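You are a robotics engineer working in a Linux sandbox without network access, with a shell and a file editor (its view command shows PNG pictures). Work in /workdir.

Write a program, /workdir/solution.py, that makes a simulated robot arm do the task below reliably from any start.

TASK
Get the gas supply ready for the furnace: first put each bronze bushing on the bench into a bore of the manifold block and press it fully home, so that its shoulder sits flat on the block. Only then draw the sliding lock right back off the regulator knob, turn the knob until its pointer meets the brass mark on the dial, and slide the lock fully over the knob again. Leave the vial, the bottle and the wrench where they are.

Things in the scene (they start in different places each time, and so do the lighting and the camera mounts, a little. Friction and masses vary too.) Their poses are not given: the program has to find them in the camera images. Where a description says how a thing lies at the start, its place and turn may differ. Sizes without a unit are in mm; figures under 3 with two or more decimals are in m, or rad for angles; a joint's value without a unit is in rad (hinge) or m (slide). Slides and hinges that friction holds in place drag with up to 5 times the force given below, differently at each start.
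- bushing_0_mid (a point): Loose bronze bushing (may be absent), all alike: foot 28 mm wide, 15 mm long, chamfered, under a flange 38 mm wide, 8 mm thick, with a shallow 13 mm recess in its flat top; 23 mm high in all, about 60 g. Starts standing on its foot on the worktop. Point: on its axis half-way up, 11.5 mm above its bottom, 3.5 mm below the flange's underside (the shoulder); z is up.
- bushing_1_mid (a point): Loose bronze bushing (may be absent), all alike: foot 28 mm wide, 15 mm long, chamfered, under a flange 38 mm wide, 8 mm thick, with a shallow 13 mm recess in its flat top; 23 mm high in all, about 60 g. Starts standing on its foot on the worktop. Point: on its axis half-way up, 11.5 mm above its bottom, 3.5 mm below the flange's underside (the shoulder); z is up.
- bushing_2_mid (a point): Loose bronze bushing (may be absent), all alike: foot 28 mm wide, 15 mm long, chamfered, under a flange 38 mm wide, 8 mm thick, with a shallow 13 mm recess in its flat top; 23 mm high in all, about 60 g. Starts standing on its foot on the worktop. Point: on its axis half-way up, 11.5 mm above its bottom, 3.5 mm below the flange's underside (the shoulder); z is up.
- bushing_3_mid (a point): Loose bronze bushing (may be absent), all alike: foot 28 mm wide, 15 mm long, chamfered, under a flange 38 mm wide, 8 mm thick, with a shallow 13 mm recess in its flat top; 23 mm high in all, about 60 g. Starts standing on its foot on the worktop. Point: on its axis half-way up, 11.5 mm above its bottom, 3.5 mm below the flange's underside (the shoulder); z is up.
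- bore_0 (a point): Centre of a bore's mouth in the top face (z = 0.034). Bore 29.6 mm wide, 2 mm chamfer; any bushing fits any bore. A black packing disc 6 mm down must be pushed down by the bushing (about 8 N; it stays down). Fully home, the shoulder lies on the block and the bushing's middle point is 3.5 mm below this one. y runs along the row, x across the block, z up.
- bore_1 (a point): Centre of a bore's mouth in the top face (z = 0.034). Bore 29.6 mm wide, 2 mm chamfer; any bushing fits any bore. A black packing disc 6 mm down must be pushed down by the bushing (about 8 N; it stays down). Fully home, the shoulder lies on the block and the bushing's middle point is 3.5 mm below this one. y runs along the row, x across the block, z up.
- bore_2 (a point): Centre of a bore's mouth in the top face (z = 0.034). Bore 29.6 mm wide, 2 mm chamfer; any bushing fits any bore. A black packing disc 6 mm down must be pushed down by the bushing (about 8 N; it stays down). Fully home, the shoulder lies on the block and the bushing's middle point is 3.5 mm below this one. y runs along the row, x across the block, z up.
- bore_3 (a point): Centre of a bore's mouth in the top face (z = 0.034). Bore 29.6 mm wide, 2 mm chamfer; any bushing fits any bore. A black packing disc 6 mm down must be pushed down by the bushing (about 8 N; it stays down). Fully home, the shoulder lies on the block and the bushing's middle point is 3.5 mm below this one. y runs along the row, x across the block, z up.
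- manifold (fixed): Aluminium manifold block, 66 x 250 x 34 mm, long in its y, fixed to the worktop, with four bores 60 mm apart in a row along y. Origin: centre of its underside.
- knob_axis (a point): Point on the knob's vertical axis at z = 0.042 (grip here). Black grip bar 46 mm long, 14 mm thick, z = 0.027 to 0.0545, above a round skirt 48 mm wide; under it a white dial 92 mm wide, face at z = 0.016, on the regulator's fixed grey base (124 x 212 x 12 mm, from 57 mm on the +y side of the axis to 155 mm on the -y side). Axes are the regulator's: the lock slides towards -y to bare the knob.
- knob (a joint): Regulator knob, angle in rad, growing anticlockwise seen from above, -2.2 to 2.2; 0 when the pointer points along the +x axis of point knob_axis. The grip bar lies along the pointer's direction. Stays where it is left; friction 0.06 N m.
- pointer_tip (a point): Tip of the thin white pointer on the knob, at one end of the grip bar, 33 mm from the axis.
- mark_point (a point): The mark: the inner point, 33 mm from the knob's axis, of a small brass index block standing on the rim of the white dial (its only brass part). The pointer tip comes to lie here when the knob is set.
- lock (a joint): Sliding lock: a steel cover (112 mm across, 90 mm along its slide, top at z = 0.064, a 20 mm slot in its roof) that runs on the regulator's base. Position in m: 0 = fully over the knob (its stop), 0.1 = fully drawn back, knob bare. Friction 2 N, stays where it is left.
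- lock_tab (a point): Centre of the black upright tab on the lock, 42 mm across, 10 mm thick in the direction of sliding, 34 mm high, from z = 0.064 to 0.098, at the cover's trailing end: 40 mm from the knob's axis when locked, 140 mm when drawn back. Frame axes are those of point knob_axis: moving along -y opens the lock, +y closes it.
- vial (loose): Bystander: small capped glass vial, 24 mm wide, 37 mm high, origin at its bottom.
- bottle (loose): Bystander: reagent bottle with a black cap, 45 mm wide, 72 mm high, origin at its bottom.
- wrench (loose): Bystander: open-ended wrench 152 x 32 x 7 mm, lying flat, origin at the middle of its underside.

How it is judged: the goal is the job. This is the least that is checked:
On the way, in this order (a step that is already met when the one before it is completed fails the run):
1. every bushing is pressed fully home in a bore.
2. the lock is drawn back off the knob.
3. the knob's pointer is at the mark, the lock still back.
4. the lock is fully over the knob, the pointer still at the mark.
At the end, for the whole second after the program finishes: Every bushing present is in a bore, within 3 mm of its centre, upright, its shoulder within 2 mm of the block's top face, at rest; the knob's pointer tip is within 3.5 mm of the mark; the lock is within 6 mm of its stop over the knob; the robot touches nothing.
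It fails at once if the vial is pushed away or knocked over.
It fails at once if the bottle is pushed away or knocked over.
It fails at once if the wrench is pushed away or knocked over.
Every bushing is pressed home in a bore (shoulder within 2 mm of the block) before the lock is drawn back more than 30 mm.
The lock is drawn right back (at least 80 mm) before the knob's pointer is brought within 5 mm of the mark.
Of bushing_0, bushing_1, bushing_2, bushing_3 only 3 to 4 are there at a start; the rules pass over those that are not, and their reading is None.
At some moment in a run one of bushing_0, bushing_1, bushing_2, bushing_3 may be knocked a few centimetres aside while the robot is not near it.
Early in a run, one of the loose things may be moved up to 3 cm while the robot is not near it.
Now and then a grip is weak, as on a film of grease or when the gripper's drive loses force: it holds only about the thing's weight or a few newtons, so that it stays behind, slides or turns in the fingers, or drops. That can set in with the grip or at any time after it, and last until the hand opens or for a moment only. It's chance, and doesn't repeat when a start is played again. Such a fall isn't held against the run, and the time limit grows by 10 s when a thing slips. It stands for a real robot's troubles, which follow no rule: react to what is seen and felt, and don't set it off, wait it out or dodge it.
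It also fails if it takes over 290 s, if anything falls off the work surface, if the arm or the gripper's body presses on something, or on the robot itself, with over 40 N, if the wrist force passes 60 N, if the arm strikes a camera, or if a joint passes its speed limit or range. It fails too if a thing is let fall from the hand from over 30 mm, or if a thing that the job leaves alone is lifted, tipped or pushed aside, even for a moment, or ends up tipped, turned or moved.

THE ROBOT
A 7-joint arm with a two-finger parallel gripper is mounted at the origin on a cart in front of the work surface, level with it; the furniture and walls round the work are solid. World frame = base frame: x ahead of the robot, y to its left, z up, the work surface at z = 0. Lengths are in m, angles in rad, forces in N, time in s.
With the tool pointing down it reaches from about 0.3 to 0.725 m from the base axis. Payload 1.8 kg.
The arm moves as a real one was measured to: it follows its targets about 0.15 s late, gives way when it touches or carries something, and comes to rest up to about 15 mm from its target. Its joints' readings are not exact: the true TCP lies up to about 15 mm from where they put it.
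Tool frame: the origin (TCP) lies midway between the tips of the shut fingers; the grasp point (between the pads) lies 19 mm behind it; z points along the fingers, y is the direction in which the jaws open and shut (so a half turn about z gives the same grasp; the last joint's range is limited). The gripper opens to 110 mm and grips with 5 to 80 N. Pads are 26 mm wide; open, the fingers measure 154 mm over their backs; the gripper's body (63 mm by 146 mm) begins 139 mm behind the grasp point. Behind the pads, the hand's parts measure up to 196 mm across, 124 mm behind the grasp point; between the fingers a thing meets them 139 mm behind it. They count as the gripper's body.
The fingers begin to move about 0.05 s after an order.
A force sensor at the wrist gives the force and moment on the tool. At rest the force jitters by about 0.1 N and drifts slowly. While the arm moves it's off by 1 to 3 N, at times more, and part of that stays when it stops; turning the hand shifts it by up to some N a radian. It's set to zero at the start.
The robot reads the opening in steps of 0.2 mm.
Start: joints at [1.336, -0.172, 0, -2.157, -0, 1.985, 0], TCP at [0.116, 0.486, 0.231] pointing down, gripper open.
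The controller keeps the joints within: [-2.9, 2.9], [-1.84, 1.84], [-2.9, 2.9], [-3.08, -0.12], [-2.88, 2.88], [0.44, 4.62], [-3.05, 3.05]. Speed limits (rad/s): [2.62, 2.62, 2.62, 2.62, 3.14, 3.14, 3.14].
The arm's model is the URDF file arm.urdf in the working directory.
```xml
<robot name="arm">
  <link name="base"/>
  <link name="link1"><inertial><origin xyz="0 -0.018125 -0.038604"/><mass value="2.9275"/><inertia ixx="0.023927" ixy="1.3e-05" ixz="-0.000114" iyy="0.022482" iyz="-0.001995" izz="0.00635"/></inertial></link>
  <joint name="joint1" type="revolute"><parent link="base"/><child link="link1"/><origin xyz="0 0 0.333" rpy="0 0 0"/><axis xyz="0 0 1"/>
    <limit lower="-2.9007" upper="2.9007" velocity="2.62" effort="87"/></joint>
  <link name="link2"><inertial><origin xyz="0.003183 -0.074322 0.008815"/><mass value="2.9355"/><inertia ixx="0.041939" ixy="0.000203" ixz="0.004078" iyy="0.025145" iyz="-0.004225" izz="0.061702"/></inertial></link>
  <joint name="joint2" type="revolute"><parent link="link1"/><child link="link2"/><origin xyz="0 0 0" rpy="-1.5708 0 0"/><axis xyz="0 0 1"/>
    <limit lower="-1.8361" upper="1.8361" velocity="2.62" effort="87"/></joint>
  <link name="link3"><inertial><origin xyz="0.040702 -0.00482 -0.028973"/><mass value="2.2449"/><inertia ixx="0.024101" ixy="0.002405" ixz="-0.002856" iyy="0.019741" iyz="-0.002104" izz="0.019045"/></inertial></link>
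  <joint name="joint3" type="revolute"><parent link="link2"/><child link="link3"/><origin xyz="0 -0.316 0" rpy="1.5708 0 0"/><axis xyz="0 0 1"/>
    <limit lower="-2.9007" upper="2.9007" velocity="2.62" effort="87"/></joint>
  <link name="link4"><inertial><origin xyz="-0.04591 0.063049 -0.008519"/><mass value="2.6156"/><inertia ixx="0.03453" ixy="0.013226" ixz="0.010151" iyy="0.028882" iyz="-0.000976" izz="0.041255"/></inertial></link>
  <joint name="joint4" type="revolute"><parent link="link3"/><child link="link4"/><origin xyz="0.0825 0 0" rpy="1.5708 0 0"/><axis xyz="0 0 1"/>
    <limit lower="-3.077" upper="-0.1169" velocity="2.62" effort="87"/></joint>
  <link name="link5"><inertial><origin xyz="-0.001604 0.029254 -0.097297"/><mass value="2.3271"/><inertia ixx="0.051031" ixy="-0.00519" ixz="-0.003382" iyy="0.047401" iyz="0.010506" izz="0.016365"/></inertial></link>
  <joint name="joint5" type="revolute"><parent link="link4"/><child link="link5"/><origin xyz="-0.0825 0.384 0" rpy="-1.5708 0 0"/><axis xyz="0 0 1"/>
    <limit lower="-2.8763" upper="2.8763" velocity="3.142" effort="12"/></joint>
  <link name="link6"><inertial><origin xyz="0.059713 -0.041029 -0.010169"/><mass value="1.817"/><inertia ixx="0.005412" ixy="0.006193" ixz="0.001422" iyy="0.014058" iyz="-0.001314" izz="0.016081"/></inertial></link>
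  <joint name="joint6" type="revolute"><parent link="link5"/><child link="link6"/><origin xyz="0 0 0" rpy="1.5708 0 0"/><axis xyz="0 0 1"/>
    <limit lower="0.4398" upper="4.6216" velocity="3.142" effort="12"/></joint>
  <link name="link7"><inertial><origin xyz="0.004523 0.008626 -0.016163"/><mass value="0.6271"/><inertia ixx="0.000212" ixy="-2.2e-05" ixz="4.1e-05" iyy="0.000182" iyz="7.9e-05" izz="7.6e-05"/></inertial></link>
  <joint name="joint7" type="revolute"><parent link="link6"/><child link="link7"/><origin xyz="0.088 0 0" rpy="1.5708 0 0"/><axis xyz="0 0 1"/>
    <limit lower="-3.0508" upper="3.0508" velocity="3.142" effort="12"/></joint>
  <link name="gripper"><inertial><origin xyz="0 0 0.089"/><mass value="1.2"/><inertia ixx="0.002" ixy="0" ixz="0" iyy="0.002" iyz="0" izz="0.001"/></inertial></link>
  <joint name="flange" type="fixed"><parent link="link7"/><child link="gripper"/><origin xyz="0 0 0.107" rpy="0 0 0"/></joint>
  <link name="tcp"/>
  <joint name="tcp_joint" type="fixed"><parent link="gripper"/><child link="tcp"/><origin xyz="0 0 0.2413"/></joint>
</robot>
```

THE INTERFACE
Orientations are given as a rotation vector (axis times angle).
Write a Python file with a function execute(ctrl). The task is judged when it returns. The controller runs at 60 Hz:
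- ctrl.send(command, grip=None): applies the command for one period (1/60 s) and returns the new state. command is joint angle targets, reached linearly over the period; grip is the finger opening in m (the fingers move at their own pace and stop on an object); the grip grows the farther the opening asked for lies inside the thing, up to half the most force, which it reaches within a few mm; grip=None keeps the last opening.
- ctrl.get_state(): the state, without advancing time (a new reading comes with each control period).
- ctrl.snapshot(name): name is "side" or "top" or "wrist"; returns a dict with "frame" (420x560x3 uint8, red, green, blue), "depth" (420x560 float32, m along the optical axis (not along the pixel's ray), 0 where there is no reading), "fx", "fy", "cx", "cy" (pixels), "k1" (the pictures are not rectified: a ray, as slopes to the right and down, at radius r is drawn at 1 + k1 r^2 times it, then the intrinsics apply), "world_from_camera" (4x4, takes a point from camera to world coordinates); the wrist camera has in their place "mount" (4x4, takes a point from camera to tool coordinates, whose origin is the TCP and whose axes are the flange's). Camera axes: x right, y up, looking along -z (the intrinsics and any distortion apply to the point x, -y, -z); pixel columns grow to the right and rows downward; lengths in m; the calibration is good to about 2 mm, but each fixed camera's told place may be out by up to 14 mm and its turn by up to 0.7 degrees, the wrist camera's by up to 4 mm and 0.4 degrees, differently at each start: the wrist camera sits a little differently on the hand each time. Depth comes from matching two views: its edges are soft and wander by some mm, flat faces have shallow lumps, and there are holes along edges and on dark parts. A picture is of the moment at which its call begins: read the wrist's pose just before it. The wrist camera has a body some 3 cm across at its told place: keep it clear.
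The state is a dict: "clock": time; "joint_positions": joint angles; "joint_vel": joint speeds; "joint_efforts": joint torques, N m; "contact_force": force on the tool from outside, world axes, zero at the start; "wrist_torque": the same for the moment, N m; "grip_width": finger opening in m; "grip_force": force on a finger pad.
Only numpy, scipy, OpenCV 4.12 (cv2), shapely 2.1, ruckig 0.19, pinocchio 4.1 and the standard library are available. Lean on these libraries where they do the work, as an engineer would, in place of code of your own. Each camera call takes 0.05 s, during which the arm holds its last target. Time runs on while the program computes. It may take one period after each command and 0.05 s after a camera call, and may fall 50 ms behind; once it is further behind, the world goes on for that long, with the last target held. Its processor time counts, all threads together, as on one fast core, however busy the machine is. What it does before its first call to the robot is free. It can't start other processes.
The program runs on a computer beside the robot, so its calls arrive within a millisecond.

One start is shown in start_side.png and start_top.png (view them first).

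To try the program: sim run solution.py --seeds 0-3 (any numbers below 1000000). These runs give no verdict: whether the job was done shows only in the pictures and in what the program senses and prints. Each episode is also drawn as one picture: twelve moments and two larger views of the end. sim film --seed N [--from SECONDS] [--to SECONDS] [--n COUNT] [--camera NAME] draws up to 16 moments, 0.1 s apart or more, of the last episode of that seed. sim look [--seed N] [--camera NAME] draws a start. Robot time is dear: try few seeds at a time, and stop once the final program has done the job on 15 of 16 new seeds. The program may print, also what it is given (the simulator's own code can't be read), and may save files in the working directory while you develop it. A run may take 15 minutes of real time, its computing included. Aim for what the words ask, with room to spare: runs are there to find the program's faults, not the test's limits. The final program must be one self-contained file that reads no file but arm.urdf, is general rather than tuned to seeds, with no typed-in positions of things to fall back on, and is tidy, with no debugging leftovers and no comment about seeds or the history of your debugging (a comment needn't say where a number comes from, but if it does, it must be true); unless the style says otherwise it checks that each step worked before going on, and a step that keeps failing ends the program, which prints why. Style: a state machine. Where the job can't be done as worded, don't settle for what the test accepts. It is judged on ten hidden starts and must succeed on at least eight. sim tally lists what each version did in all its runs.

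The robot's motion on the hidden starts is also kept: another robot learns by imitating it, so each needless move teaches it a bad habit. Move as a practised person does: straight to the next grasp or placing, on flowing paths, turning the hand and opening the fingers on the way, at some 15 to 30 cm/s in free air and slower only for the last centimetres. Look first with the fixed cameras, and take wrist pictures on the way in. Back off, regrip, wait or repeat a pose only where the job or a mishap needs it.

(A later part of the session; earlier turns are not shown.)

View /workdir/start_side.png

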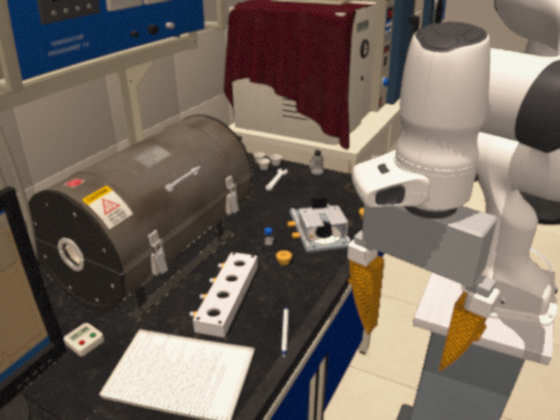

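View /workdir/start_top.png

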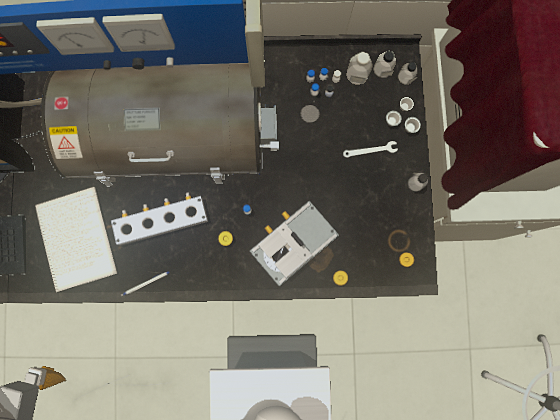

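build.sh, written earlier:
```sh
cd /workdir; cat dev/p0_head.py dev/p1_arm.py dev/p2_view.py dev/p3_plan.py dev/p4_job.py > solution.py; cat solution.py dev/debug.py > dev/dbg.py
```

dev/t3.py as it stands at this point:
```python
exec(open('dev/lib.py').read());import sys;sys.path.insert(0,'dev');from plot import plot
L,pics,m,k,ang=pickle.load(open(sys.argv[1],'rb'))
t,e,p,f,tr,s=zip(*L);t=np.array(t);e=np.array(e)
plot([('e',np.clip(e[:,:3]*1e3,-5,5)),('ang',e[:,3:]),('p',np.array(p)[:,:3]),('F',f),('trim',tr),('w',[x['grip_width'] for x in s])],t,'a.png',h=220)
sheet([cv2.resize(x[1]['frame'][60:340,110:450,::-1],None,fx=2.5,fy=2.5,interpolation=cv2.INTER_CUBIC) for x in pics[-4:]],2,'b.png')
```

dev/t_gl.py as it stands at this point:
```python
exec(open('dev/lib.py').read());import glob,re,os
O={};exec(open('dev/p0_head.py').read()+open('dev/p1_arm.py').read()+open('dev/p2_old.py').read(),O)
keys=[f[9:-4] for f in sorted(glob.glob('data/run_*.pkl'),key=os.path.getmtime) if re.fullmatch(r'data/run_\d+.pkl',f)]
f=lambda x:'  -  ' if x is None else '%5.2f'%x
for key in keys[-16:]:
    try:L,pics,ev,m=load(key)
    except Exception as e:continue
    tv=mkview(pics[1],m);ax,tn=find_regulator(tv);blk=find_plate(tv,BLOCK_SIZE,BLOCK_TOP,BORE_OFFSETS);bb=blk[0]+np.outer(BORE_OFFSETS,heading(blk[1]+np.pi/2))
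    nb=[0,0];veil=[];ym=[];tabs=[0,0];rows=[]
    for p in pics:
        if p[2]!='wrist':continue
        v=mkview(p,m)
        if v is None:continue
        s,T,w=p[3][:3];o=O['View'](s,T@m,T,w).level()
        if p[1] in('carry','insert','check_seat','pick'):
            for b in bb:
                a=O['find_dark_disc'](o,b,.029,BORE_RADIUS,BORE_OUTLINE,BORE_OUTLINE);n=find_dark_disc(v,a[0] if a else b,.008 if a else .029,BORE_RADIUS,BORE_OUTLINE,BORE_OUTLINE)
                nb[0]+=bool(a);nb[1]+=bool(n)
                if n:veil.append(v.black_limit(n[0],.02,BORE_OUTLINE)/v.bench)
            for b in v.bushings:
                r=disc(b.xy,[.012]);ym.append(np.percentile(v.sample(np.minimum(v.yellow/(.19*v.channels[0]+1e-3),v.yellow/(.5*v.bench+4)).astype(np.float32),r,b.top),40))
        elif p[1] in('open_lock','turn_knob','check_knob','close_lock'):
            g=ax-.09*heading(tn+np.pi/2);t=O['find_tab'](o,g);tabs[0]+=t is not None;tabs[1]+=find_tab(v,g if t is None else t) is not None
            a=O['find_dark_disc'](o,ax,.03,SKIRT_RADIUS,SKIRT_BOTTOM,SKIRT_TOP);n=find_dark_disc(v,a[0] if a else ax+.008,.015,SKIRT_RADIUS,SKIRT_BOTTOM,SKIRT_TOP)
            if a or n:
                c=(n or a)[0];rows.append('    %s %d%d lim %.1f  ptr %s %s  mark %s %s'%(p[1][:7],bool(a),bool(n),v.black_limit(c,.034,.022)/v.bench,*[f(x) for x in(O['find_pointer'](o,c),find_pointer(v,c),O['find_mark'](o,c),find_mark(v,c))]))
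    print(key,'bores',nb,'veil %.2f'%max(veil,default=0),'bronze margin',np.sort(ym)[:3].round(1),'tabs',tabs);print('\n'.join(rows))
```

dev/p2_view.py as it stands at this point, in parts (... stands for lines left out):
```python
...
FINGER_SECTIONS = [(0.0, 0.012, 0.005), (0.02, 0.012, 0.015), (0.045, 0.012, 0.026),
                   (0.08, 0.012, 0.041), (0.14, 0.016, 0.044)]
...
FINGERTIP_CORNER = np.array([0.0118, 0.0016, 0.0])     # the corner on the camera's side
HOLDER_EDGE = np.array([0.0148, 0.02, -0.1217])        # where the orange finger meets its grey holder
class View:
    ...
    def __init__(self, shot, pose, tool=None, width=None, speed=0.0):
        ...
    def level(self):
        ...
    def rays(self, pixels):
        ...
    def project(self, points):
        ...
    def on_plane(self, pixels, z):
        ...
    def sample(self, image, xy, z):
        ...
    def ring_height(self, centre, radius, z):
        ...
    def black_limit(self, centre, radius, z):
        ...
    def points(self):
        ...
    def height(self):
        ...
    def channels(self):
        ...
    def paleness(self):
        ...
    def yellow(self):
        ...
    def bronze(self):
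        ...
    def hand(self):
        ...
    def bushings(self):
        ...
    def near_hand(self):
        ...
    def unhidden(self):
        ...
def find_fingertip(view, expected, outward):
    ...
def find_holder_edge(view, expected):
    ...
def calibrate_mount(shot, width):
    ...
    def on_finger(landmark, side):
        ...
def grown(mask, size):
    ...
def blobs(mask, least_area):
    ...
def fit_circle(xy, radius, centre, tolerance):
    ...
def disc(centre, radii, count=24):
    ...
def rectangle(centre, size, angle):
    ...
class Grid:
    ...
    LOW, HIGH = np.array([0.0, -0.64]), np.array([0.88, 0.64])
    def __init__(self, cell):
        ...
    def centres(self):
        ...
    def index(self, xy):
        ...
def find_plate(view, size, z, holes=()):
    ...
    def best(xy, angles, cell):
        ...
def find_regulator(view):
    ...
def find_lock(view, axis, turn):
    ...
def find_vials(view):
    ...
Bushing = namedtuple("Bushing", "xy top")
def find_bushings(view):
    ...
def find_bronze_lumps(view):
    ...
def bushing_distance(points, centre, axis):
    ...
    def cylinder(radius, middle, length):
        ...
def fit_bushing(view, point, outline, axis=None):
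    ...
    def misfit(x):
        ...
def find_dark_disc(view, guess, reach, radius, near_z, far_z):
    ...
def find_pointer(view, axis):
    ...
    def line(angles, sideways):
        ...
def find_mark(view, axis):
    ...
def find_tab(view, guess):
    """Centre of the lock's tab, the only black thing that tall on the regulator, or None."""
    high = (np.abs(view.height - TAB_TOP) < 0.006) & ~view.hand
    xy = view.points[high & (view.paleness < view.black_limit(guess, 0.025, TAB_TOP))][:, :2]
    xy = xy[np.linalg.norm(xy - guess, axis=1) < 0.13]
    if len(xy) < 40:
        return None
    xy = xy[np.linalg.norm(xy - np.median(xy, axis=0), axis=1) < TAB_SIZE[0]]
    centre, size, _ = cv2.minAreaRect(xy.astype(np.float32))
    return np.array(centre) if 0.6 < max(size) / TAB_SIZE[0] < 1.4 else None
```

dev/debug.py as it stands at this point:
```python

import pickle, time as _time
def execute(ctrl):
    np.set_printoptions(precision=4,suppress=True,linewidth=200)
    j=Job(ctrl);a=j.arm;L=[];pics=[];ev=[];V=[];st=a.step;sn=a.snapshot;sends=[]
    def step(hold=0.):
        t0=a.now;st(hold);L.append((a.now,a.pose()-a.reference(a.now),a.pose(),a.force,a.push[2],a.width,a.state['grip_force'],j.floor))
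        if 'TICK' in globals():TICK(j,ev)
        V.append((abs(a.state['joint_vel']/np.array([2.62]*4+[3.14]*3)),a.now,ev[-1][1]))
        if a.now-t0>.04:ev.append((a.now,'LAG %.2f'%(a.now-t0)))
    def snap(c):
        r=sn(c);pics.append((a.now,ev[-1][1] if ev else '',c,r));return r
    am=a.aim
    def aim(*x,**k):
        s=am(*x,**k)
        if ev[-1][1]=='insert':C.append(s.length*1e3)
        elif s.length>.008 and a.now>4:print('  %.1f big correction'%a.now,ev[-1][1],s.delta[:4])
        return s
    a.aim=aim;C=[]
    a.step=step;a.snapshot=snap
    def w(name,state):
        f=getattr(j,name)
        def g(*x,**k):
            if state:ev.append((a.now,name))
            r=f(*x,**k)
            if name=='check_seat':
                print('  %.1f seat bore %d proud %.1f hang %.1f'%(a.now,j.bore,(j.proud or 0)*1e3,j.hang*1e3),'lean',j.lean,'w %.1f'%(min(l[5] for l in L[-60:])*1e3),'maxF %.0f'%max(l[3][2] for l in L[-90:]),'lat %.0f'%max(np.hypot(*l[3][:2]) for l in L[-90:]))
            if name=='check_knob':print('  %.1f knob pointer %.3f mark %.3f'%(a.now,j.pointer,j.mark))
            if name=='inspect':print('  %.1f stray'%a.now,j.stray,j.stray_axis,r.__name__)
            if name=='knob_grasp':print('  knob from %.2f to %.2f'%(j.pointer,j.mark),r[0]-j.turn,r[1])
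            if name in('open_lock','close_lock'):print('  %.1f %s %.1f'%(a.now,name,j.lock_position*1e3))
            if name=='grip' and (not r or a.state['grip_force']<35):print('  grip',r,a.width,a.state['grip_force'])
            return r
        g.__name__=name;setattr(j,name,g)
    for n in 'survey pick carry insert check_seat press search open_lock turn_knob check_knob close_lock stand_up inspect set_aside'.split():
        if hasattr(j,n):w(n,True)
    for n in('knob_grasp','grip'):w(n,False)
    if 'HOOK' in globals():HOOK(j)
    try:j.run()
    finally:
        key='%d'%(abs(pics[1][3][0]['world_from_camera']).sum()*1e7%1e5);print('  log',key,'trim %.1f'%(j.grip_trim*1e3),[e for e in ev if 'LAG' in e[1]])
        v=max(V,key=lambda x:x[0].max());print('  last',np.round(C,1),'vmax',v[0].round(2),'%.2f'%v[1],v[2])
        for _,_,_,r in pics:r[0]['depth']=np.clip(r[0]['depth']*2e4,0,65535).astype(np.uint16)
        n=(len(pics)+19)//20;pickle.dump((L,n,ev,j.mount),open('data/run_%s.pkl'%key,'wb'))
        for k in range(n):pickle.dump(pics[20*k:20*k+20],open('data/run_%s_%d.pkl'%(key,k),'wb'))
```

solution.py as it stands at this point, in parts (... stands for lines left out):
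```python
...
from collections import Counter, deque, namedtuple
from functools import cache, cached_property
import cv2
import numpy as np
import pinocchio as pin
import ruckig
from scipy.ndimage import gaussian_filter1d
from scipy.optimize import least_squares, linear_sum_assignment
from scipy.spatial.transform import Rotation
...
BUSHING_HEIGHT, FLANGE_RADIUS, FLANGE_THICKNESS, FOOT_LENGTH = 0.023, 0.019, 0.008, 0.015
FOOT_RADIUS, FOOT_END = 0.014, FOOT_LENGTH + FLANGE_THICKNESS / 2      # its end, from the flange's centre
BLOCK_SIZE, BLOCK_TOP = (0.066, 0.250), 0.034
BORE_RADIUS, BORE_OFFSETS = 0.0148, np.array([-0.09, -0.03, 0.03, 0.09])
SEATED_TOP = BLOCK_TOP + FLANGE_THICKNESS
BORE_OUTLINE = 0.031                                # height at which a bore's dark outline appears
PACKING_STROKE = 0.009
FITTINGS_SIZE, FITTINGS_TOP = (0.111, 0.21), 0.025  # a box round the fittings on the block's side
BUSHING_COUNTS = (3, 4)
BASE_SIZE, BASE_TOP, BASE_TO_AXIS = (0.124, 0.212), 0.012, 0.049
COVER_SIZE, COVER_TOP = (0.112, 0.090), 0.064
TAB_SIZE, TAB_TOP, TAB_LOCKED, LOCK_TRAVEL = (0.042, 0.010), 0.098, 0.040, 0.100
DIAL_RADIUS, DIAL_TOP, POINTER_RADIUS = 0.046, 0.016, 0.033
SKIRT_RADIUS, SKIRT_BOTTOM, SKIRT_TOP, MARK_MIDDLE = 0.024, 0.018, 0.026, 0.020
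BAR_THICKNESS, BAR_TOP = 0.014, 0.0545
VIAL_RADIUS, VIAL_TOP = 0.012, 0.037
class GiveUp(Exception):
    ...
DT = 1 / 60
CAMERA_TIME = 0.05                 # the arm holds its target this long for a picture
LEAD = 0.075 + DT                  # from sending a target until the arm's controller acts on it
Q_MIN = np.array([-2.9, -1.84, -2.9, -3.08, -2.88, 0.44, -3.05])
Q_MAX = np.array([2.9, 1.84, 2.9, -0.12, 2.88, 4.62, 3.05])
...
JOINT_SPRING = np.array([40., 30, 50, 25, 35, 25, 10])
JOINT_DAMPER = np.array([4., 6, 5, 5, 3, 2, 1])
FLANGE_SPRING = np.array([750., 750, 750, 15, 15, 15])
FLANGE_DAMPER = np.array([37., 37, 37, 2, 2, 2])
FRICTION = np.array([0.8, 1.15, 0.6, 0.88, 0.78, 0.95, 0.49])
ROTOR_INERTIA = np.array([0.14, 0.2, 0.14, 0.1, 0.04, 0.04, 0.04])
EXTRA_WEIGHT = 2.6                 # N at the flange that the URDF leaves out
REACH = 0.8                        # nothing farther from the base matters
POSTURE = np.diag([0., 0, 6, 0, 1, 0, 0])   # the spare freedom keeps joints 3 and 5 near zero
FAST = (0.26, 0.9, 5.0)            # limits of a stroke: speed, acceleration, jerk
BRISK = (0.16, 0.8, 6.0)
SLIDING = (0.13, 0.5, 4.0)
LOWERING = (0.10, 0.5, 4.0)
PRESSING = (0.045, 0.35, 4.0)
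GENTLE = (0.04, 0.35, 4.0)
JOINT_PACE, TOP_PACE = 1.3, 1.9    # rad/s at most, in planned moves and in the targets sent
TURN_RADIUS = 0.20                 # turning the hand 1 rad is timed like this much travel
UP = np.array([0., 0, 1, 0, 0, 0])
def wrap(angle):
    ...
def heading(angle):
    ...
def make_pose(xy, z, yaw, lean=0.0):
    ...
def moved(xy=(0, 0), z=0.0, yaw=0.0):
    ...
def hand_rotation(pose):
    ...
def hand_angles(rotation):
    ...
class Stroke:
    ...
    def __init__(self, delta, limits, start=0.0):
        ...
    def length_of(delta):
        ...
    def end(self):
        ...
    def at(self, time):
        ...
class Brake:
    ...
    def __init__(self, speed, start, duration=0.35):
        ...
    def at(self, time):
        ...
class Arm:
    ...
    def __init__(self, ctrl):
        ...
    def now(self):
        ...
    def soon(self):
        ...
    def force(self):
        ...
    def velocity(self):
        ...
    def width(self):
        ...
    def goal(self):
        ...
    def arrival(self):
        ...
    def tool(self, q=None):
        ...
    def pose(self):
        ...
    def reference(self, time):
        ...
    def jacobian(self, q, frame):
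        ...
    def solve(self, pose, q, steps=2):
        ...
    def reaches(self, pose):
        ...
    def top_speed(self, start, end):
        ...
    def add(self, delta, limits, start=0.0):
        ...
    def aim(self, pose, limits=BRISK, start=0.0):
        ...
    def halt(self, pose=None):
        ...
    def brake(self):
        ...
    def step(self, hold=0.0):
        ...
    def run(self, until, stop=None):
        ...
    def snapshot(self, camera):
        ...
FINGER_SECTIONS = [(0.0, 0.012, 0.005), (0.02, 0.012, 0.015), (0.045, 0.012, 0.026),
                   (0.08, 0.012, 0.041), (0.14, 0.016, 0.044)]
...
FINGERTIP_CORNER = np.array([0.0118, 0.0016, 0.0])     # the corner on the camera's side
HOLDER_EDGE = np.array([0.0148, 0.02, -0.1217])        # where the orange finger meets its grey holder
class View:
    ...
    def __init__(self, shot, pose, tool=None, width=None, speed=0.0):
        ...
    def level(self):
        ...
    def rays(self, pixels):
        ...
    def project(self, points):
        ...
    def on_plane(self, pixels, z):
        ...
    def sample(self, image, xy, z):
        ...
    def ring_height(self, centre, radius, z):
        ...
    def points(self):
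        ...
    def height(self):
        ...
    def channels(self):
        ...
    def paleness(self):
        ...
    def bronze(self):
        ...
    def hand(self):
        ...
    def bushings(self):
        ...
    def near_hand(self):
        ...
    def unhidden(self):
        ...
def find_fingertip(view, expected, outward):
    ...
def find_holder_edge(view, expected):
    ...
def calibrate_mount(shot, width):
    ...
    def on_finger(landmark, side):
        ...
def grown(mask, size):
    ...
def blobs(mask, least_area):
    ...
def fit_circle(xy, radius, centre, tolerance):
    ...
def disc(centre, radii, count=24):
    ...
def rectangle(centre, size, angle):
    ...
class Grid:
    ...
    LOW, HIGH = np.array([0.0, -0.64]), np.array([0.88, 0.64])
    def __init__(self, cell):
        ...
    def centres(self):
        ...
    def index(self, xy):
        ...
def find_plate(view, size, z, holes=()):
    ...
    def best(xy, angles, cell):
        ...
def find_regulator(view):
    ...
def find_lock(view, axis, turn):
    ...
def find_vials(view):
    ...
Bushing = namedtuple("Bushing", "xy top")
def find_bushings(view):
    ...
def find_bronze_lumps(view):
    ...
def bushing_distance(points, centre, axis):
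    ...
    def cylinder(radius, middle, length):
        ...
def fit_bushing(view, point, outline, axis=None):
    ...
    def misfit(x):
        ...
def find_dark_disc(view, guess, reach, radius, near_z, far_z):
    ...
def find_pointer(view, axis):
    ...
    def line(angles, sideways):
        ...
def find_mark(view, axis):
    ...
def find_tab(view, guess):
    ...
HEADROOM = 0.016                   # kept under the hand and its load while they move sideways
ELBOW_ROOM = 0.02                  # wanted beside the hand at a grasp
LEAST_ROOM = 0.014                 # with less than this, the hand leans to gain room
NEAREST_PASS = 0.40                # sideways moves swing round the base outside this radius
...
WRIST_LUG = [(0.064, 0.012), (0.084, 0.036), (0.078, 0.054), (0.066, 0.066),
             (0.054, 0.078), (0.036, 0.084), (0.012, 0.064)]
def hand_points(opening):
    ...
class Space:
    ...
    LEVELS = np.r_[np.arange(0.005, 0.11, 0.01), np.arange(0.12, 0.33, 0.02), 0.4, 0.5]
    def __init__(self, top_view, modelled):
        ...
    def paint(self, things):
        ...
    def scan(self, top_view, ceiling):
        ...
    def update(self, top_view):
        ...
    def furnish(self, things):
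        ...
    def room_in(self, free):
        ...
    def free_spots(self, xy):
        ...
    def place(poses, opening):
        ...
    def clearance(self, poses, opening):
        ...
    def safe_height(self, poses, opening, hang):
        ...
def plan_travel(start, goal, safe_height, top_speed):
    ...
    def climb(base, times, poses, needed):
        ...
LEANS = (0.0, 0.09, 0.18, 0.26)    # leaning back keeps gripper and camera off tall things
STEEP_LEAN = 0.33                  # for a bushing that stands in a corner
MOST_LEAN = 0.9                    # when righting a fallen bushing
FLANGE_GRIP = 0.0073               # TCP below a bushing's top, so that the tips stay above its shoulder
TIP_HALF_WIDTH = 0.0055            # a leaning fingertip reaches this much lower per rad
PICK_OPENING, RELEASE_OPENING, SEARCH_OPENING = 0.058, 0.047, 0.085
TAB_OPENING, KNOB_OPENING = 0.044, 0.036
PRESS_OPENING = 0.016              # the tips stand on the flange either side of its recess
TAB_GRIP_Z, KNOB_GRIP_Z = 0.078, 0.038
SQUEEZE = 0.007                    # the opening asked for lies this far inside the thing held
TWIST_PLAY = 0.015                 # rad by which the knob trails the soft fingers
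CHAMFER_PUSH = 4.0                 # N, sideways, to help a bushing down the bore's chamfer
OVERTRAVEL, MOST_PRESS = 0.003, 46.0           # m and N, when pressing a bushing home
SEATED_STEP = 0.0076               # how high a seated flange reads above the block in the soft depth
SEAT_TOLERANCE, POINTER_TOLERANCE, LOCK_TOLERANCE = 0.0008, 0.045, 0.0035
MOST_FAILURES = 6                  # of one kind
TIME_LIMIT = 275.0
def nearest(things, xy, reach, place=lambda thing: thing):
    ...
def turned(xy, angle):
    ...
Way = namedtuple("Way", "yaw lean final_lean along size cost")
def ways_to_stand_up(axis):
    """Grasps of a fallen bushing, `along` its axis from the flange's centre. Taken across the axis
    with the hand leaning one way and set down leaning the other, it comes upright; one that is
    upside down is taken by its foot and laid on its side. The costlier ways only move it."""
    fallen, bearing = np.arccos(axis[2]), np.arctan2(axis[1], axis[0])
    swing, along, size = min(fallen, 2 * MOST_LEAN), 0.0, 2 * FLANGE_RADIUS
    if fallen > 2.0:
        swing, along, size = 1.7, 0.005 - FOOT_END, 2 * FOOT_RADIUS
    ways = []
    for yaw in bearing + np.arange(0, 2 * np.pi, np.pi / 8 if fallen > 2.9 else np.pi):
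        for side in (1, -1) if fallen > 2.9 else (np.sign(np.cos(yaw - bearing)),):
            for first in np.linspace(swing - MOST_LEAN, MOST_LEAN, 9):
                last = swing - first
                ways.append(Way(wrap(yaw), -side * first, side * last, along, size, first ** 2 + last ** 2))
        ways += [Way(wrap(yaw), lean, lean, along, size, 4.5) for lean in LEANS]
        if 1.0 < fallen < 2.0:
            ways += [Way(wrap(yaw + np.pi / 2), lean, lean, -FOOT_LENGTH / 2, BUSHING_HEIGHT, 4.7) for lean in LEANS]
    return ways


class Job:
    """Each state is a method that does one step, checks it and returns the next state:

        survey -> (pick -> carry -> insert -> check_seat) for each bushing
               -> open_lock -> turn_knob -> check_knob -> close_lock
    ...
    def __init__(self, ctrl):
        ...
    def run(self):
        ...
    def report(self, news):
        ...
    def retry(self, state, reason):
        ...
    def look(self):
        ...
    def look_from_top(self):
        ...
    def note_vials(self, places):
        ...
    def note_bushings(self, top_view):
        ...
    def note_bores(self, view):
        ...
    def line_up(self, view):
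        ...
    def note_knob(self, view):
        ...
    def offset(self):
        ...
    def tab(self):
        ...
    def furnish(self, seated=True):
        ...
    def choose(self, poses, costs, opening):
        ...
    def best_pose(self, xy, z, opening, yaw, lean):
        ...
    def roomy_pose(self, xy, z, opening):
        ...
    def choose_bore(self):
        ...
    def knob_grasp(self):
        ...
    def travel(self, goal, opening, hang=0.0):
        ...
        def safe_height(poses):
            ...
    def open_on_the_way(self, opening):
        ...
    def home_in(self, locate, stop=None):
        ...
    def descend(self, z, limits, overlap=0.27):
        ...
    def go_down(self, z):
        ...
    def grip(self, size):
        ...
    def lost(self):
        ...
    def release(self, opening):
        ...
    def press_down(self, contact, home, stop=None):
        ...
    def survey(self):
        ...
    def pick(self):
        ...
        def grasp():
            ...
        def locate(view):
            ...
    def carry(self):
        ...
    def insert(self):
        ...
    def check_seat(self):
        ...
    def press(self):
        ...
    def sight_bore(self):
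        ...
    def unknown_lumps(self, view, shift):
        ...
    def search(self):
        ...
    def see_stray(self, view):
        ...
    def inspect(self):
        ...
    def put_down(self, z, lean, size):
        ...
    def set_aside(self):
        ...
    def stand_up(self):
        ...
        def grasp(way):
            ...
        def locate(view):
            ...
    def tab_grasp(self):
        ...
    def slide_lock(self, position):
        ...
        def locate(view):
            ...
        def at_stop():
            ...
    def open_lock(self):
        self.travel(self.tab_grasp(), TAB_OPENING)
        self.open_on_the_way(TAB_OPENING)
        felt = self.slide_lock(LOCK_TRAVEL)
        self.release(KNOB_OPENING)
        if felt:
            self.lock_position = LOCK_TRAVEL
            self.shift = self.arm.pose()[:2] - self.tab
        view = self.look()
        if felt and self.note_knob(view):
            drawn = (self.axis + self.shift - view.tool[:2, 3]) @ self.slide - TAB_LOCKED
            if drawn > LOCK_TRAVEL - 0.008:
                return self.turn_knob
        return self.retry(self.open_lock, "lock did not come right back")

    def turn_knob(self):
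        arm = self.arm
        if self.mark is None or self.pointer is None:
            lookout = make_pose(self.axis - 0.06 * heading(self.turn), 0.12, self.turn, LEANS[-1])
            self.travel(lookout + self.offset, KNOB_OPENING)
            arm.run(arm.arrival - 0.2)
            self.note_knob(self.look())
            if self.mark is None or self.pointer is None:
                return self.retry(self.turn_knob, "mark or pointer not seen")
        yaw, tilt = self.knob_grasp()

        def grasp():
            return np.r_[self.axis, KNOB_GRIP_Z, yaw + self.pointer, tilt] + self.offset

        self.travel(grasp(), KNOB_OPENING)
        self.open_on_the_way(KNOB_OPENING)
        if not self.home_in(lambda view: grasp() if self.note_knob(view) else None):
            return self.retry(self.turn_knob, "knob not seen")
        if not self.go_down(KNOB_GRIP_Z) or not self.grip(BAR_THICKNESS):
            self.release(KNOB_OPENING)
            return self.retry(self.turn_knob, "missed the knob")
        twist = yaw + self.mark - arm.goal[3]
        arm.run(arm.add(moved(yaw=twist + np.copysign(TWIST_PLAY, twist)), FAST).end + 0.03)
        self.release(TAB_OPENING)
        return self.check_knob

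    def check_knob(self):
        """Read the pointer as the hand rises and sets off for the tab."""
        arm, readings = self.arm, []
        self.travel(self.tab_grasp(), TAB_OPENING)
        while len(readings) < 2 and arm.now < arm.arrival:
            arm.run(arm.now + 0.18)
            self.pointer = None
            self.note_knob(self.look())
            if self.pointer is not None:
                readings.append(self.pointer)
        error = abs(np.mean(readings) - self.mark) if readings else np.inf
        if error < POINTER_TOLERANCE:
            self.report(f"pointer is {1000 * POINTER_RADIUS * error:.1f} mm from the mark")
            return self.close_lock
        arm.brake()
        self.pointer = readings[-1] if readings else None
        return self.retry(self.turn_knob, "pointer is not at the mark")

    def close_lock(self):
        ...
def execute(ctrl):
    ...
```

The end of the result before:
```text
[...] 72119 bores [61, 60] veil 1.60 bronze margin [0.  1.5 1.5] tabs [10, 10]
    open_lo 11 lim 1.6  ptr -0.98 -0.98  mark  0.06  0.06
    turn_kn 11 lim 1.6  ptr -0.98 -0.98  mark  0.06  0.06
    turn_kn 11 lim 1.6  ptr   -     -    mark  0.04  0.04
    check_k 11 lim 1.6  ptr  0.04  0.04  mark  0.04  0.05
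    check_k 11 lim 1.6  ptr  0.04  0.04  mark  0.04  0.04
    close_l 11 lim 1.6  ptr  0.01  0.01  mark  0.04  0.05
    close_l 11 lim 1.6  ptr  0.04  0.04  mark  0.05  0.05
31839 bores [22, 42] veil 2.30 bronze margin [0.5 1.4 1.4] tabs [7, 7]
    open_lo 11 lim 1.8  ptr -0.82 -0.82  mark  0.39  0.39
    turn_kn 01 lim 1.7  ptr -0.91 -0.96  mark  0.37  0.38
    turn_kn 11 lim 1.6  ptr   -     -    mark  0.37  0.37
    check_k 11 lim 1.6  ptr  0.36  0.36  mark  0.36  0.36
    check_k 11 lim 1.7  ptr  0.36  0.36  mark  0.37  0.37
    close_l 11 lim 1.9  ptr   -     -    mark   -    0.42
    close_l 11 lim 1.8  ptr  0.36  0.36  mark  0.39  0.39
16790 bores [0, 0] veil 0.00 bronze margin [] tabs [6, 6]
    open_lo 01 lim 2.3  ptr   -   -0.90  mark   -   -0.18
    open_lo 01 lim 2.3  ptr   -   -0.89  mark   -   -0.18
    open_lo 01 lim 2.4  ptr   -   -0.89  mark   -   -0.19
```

```bash
cd /workdir && cat > dev/t_tab.py <<'E'
exec(open('dev/lib.py').read())
O={};exec(open('dev/p0_head.py').read()+open('dev/p1_arm.py').read()+open('dev/p2_old.py').read(),O)
for key in('72710','16790','31839'):
  L,pics,ev,m=load(key);ax,tn=find_regulator(mkview(pics[1],m))
  for p in pics:
    if p[2]=='wrist' and p[1] in('open_lock','turn_knob','check_knob','close_lock'):
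        v=mkview(p,m);s,T,w=p[3][:3];o=O['View'](s,T@m,T,w).level();g=ax-.09*heading(tn+np.pi/2);t=O['find_tab'](o,g);g=g if t is None else t
        print(key,'%.1f'%p[0],p[1],t,find_tab(v,g),'%.2f'%(v.black_limit(g,.025,TAB_TOP)/v.bench))
E
python3 dev/t_tab.py
python3 - <<'E'
exec(open('dev/ed.py').read())
between('p4_job','        if felt:\n            self.lock_position = LOCK_TRAVEL','    def turn_knob','''        if felt:
            drawn, self.lock_position = self.lock_position, LOCK_TRAVEL
            self.shift = self.arm.pose()[:2] - self.tab
            view = self.look()
            if self.note_knob(view):
                drawn = (self.axis + self.shift - view.tool[:2, 3]) @ self.slide - TAB_LOCKED
            if drawn > LOCK_TRAVEL - 0.008:
                return self.turn_knob
            self.lock_position = drawn
        return self.retry(self.open_lock, "lock did not come right back")

''')
edit('p4_job','''            lookout = make_pose(self.axis - 0.06 * heading(self.turn), 0.12, self.turn, LEANS[-1])
''','''            reason = "mark or pointer not seen"
            aside = turned((0.06, 0.025 * self.failures[reason]), self.turn)       # a new angle each time
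            lookout = make_pose(self.axis - aside, 0.12, self.turn, LEANS[-1])
''','''self.retry(self.turn_knob, "mark or pointer not seen")''','''self.retry(self.turn_knob, reason)''')
E
sh dev/build.sh;awk 'length>120' solution.py
```

```text
72710 21.8 open_lock [ 0.6601 -0.1205] [ 0.6601 -0.1205] 1.79
72710 22.2 open_lock [ 0.6609 -0.1205] [ 0.6613 -0.1206] 1.83
72710 22.6 open_lock [ 0.6613 -0.1208] [ 0.6617 -0.1208] 1.84
72710 25.4 open_lock [ 0.6542 -0.2083] [ 0.6542 -0.2083] 1.60
72710 26.1 turn_knob [ 0.6534 -0.2081] [ 0.6534 -0.2081] 1.80
72710 26.6 turn_knob [ 0.6532 -0.2083] [ 0.6532 -0.2083] 1.61
72710 27.0 turn_knob [ 0.6533 -0.2082] [ 0.6533 -0.2082] 1.60
72710 30.0 turn_knob None None 1.60
72710 30.6 check_knob None None 2.51
72710 30.8 check_knob None None 2.55
72710 31.4 close_lock [ 0.6541 -0.2066] [ 0.6541 -0.2066] 1.60
72710 31.8 close_lock [ 0.6541 -0.2083] [ 0.6541 -0.2083] 1.60
72710 35.0 close_lock [ 0.6633 -0.1059] None 1.77
16790 3.2 open_lock [ 0.639  -0.2063] [ 0.639  -0.2063] 1.60
16790 3.7 open_lock [ 0.6413 -0.2075] [ 0.6413 -0.2075] 1.60
16790 4.1 open_lock [ 0.642  -0.2091] [ 0.6444 -0.2067] 1.83
16790 6.8 open_lock [ 0.6184 -0.304 ] [ 0.6184 -0.304 ] 1.60
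16790 7.3 open_lock [ 0.6247 -0.3062] [ 0.6247 -0.3062] 1.60
16790 9.3 open_lock [ 0.6246 -0.3066] [ 0.6245 -0.3063] 1.60
31839 37.9 open_lock None None 1.60
31839 38.3 open_lock [ 0.6245 -0.2515] [ 0.6245 -0.2515] 1.72
31839 38.8 open_lock [ 0.6235 -0.2525] [ 0.6238 -0.2522] 1.86
31839 41.3 open_lock [ 0.6353 -0.3408] [ 0.6356 -0.3407] 1.60
31839 42.3 turn_knob [ 0.636  -0.3402] [ 0.636  -0.3402] 1.60
31839 42.8 turn_knob [ 0.6358 -0.3394] [ 0.6358 -0.3394] 1.61
31839 45.8 check_knob None None 4.05
31839 46.1 check_knob None None 4.01
31839 46.4 close_lock None None 2.54
31839 46.8 close_lock [ 0.6362 -0.34  ] [ 0.6362 -0.34  ] 1.60
31839 49.7 close_lock [ 0.623  -0.2402] [ 0.623  -0.2404] 1.78
```

```bash
cd /workdir && python3 - <<'E'
exec(open('dev/ed.py').read())
edit('p2_view','(view.paleness < view.black_limit(guess, 0.025, TAB_TOP))','(view.paleness < 0.87 * view.black_limit(guess, 0.025, TAB_TOP))')
E
sh dev/build.sh; python3 dev/t_tab.py | grep -v "None None"; python3 dev/t_gl.py | grep tabs | sed 's/bronze.*tabs/tabs/'
```

```bash
cd /workdir && sim run solution.py --seeds 106,108,109,110
```

```text
72710 21.8 open_lock [ 0.6601 -0.1205] [ 0.6601 -0.1205] 1.79
72710 22.2 open_lock [ 0.6609 -0.1205] [ 0.6613 -0.1206] 1.83
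72710 22.6 open_lock [ 0.6613 -0.1208] [ 0.6617 -0.1208] 1.84
72710 25.4 open_lock [ 0.6542 -0.2083] [ 0.653  -0.2082] 1.60
72710 26.1 turn_knob [ 0.6534 -0.2081] [ 0.6534 -0.2081] 1.80
72710 26.6 turn_knob [ 0.6532 -0.2083] [ 0.6531 -0.2082] 1.61
72710 27.0 turn_knob [ 0.6533 -0.2082] [ 0.6533 -0.2082] 1.60
72710 31.4 close_lock [ 0.6541 -0.2066] [ 0.6539 -0.2066] 1.60
72710 31.8 close_lock [ 0.6541 -0.2083] [ 0.6536 -0.2082] 1.60
72710 35.0 close_lock [ 0.6633 -0.1059] None 1.77
16790 3.2 open_lock [ 0.639  -0.2063] [ 0.639  -0.2063] 1.60
16790 3.7 open_lock [ 0.6413 -0.2075] [ 0.6413 -0.2075] 1.60
16790 4.1 open_lock [ 0.642  -0.2091] [ 0.642 -0.209] 1.83
16790 6.8 open_lock [ 0.6184 -0.304 ] [ 0.6249 -0.3062] 1.60
16790 7.3 open_lock [ 0.6247 -0.3062] [ 0.6247 -0.3062] 1.60
16790 9.3 open_lock [ 0.6246 -0.3066] [ 0.6249 -0.3067] 1.60
31839 38.3 open_lock [ 0.6245 -0.2515] [ 0.6245 -0.2515] 1.72
31839 38.8 open_lock [ 0.6235 -0.2525] [ 0.6238 -0.2524] 1.86
31839 41.3 open_lock [ 0.6353 -0.3408] [ 0.6353 -0.3408] 1.60
31839 42.3 turn_knob [ 0.636  -0.3402] [ 0.636  -0.3402] 1.60
31839 42.8 turn_knob [ 0.6358 -0.3394] [ 0.6358 -0.3394] 1.61
31839 46.8 close_lock [ 0.6362 -0.34  ] [ 0.6362 -0.34  ] 1.60
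31839 49.7 close_lock [ 0.623  -0.2402] [ 0.623  -0.2402] 1.78
72710 bores [32, 36] veil 2.30 tabs [10, 9]
72207 bores [31, 29] veil 1.60 tabs [8, 8]
98019 bores [34, 33] veil 1.63 tabs [7, 7]
78672 bores [50, 48] veil 1.60 tabs [7, 7]
34799 bores [47, 46] veil 1.70 tabs [23, 23]
55989 bores [53, 53] veil 1.60 tabs [7, 7]
43147 bores [55, 54] veil 1.92 tabs [7, 7]
55509 bores [34, 34] veil 1.60 tabs [7, 7]
36950 bores [39, 39] veil 1.60 tabs [7, 7]
14856 bores [34, 34] veil 1.60 tabs [8, 8]
92952 bores [43, 46] veil 2.26 tabs [8, 8]
48384 bores [30, 33] veil 2.32 tabs [7, 7]
87616 bores [43, 42] veil 1.60 tabs [8, 8]
72119 bores [61, 60] veil 1.60 tabs [10, 10]
31839 bores [22, 42] veil 2.30 tabs [7, 7]
16790 bores [0, 0] veil 0.00 tabs [6, 6]
```

```text
seed 106: ran (36.04 s, 0.29 s of it while the program computed)
  peaks (forces smoothed over 0.04 s; joint_speed as a share of its limit): {'wrist_N': 18.28, 'joint_speed': 0.42}
  printed:
    7.3 s: bushing 1 of 3 is home, shoulder gap -0.2 mm.
    14.7 s: bushing 2 of 3 is home, shoulder gap -0.4 mm.
    21.9 s: bushing 3 of 3 is home, shoulder gap -0.5 mm.
    30.7 s: pointer is 0.1 mm from the mark.
    34.2 s: lock is at its stop, seen at -1.6 mm.
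    34.7 s: done.
seed 108: ran (47.4 s, 0.37 s of it while the program computed)
  peaks (forces smoothed over 0.04 s; joint_speed as a share of its limit): {'wrist_N': 17.74, 'joint_speed': 1.02}
  printed:
    7.5 s: bushing 1 of 3 is home, shoulder gap -0.5 mm.
    11.6 s: bushing slipped out of the fingers.
    19.1 s: bushing 2 of 3 is home, shoulder gap -0.3 mm.
    26.6 s: bushing 3 of 3 is home, shoulder gap -0.1 mm.
    40.0 s: pointer is 0.0 mm from the mark.
    45.6 s: lock is at its stop, seen at 1.2 mm.
    46.1 s: done.
seed 109: ran (39.69 s, 0.28 s of it while the program computed)
  peaks (forces smoothed over 0.04 s; joint_speed as a share of its limit): {'wrist_N': 18.21, 'joint_speed': 0.45}
  printed:
    7.8 s: bushing 1 of 3 is home, shoulder gap -0.4 mm.
    15.9 s: bushing 2 of 3 is home, shoulder gap -0.6 mm.
    24.0 s: bushing 3 of 3 is home, shoulder gap -0.2 mm.
    34.1 s: pointer is 0.2 mm from the mark.
    37.9 s: lock is at its stop, seen at -0.8 mm.
    38.4 s: done.
seed 110: ran (50.97 s, 0.4 s of it while the program computed)
  peaks (forces smoothed over 0.04 s; joint_speed as a share of its limit): {'wrist_N': 18.03, 'joint_speed': 0.43}
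  printed:
    4.0 s: bushing slipped out of the fingers.
    10.7 s: bushing 1 of 4 is home, shoulder gap -0.3 mm.
    19.1 s: bushing 2 of 4 is home, shoulder gap -0.3 mm.
    27.2 s: bushing 3 of 4 is home, shoulder gap 0.0 mm.
    35.0 s: bushing 4 of 4 is home, shoulder gap -0.2 mm.
    45.4 s: pointer is 1.2 mm from the mark.
    49.1 s: lock is at its stop, seen at -2.3 mm.
    49.7 s: done.
seed 106 drawn, picture: /workdir/pics/film_83_106.png
seed 108 drawn, picture: /workdir/pics/film_83_108.png
seed 109 drawn, picture: /workdir/pics/film_83_109.png
seed 110 drawn, picture: /workdir/pics/film_83_110.png
4 run
```

```bash
cd /workdir && sim film --seed 108 --from 30 --to 45 --n 16; cat dev/dbg.py dev/lock.py > dev/dbg_lock.py; sed -i 's/a.state\[.grip_force.\],j.floor))/a.state["grip_force"],j.floor));Q.append((a.now,np.array(a.state["joint_positions"]),a.q_plan,a.target,np.array(a.state["joint_vel"])))/; s/L=\[\];pics/Q=[];L=[];pics/; s/^        n=(len(pics)/        pickle.dump(Q,open("data\/Q.pkl","wb"))\n        n=(len(pics)/' dev/debug.py; sh dev/build.sh; cat dev/dbg.py dev/lock.py > dev/dbg_lock.py; cp pics/part_*_108.png c.png; sim run dev/dbg_lock.py --seeds 108
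```

View /workdir/c.png

```text
picture: /workdir/pics/part_2_108.png
seed 108: ran (21.36 s, 0.21 s of it while the program computed)
  peaks (forces smoothed over 0.04 s; joint_speed as a share of its limit): {'wrist_N': 18.33, 'joint_speed': 1.01}
  printed:
    felt True 0.10049975536005876 axis [ 0.6517 -0.2341] 0.32920367320510513 shift [-0.0035 -0.0057]
    knob True [-0.0039 -0.0056] [-0.0029 -0.006 ] -1.1143928828011798 0.59319823650466 0.09925474681215046
      7.4 open_lock 100.0
      knob from -1.11 to 0.59 0.0 [0. 0.]
    knob True [-0.0029 -0.006 ] [-0.0048 -0.0043] -1.1289029169616378 0.593067277817182 0.05100997006604866
    knob False [-0.0048 -0.0043] [-0.0048 -0.0043] -1.1289029169616378 0.593067277817182 0.08690849783730434
    knob False [-0.0048 -0.0043] [-0.0048 -0.0043] -1.1289029169616378 0.593067277817182 -0.01830040470973548
    knob True [-0.0048 -0.0043] [-0.003  -0.0046] -1.1076448470302598 0.593067277817182 -0.028575497481148453
    knob True [-0.003  -0.0046] [-0.0028 -0.006 ] 0.5956566312569942 0.5752943096632241 -0.03992922595362996
    knob True [-0.0028 -0.006 ] [-0.0032 -0.0059] 0.6005803576313 0.5744941357079749 -0.038908664474832495
    14.5 s: pointer is 0.8 mm from the mark.
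      14.5 knob pointer 0.601 mark 0.574
    felt True -0.0007362048557525841 axis [ 0.6517 -0.2341] 0.32920367320510513 shift [-0.0039 -0.0024]
    19.5 s: lock is at its stop, seen at 3.2 mm.
      20.1 close_lock 3.2
    20.1 s: done.
      log 42147 trim 0.0 [(0.3583, 'LAG 0.23')]
      last [] vmax [0.01 0.46 0.03 1.   0.01 0.05 0.03] 8.91 turn_knob
seed 108 drawn, picture: /workdir/pics/film_84_108.png
1 run
```

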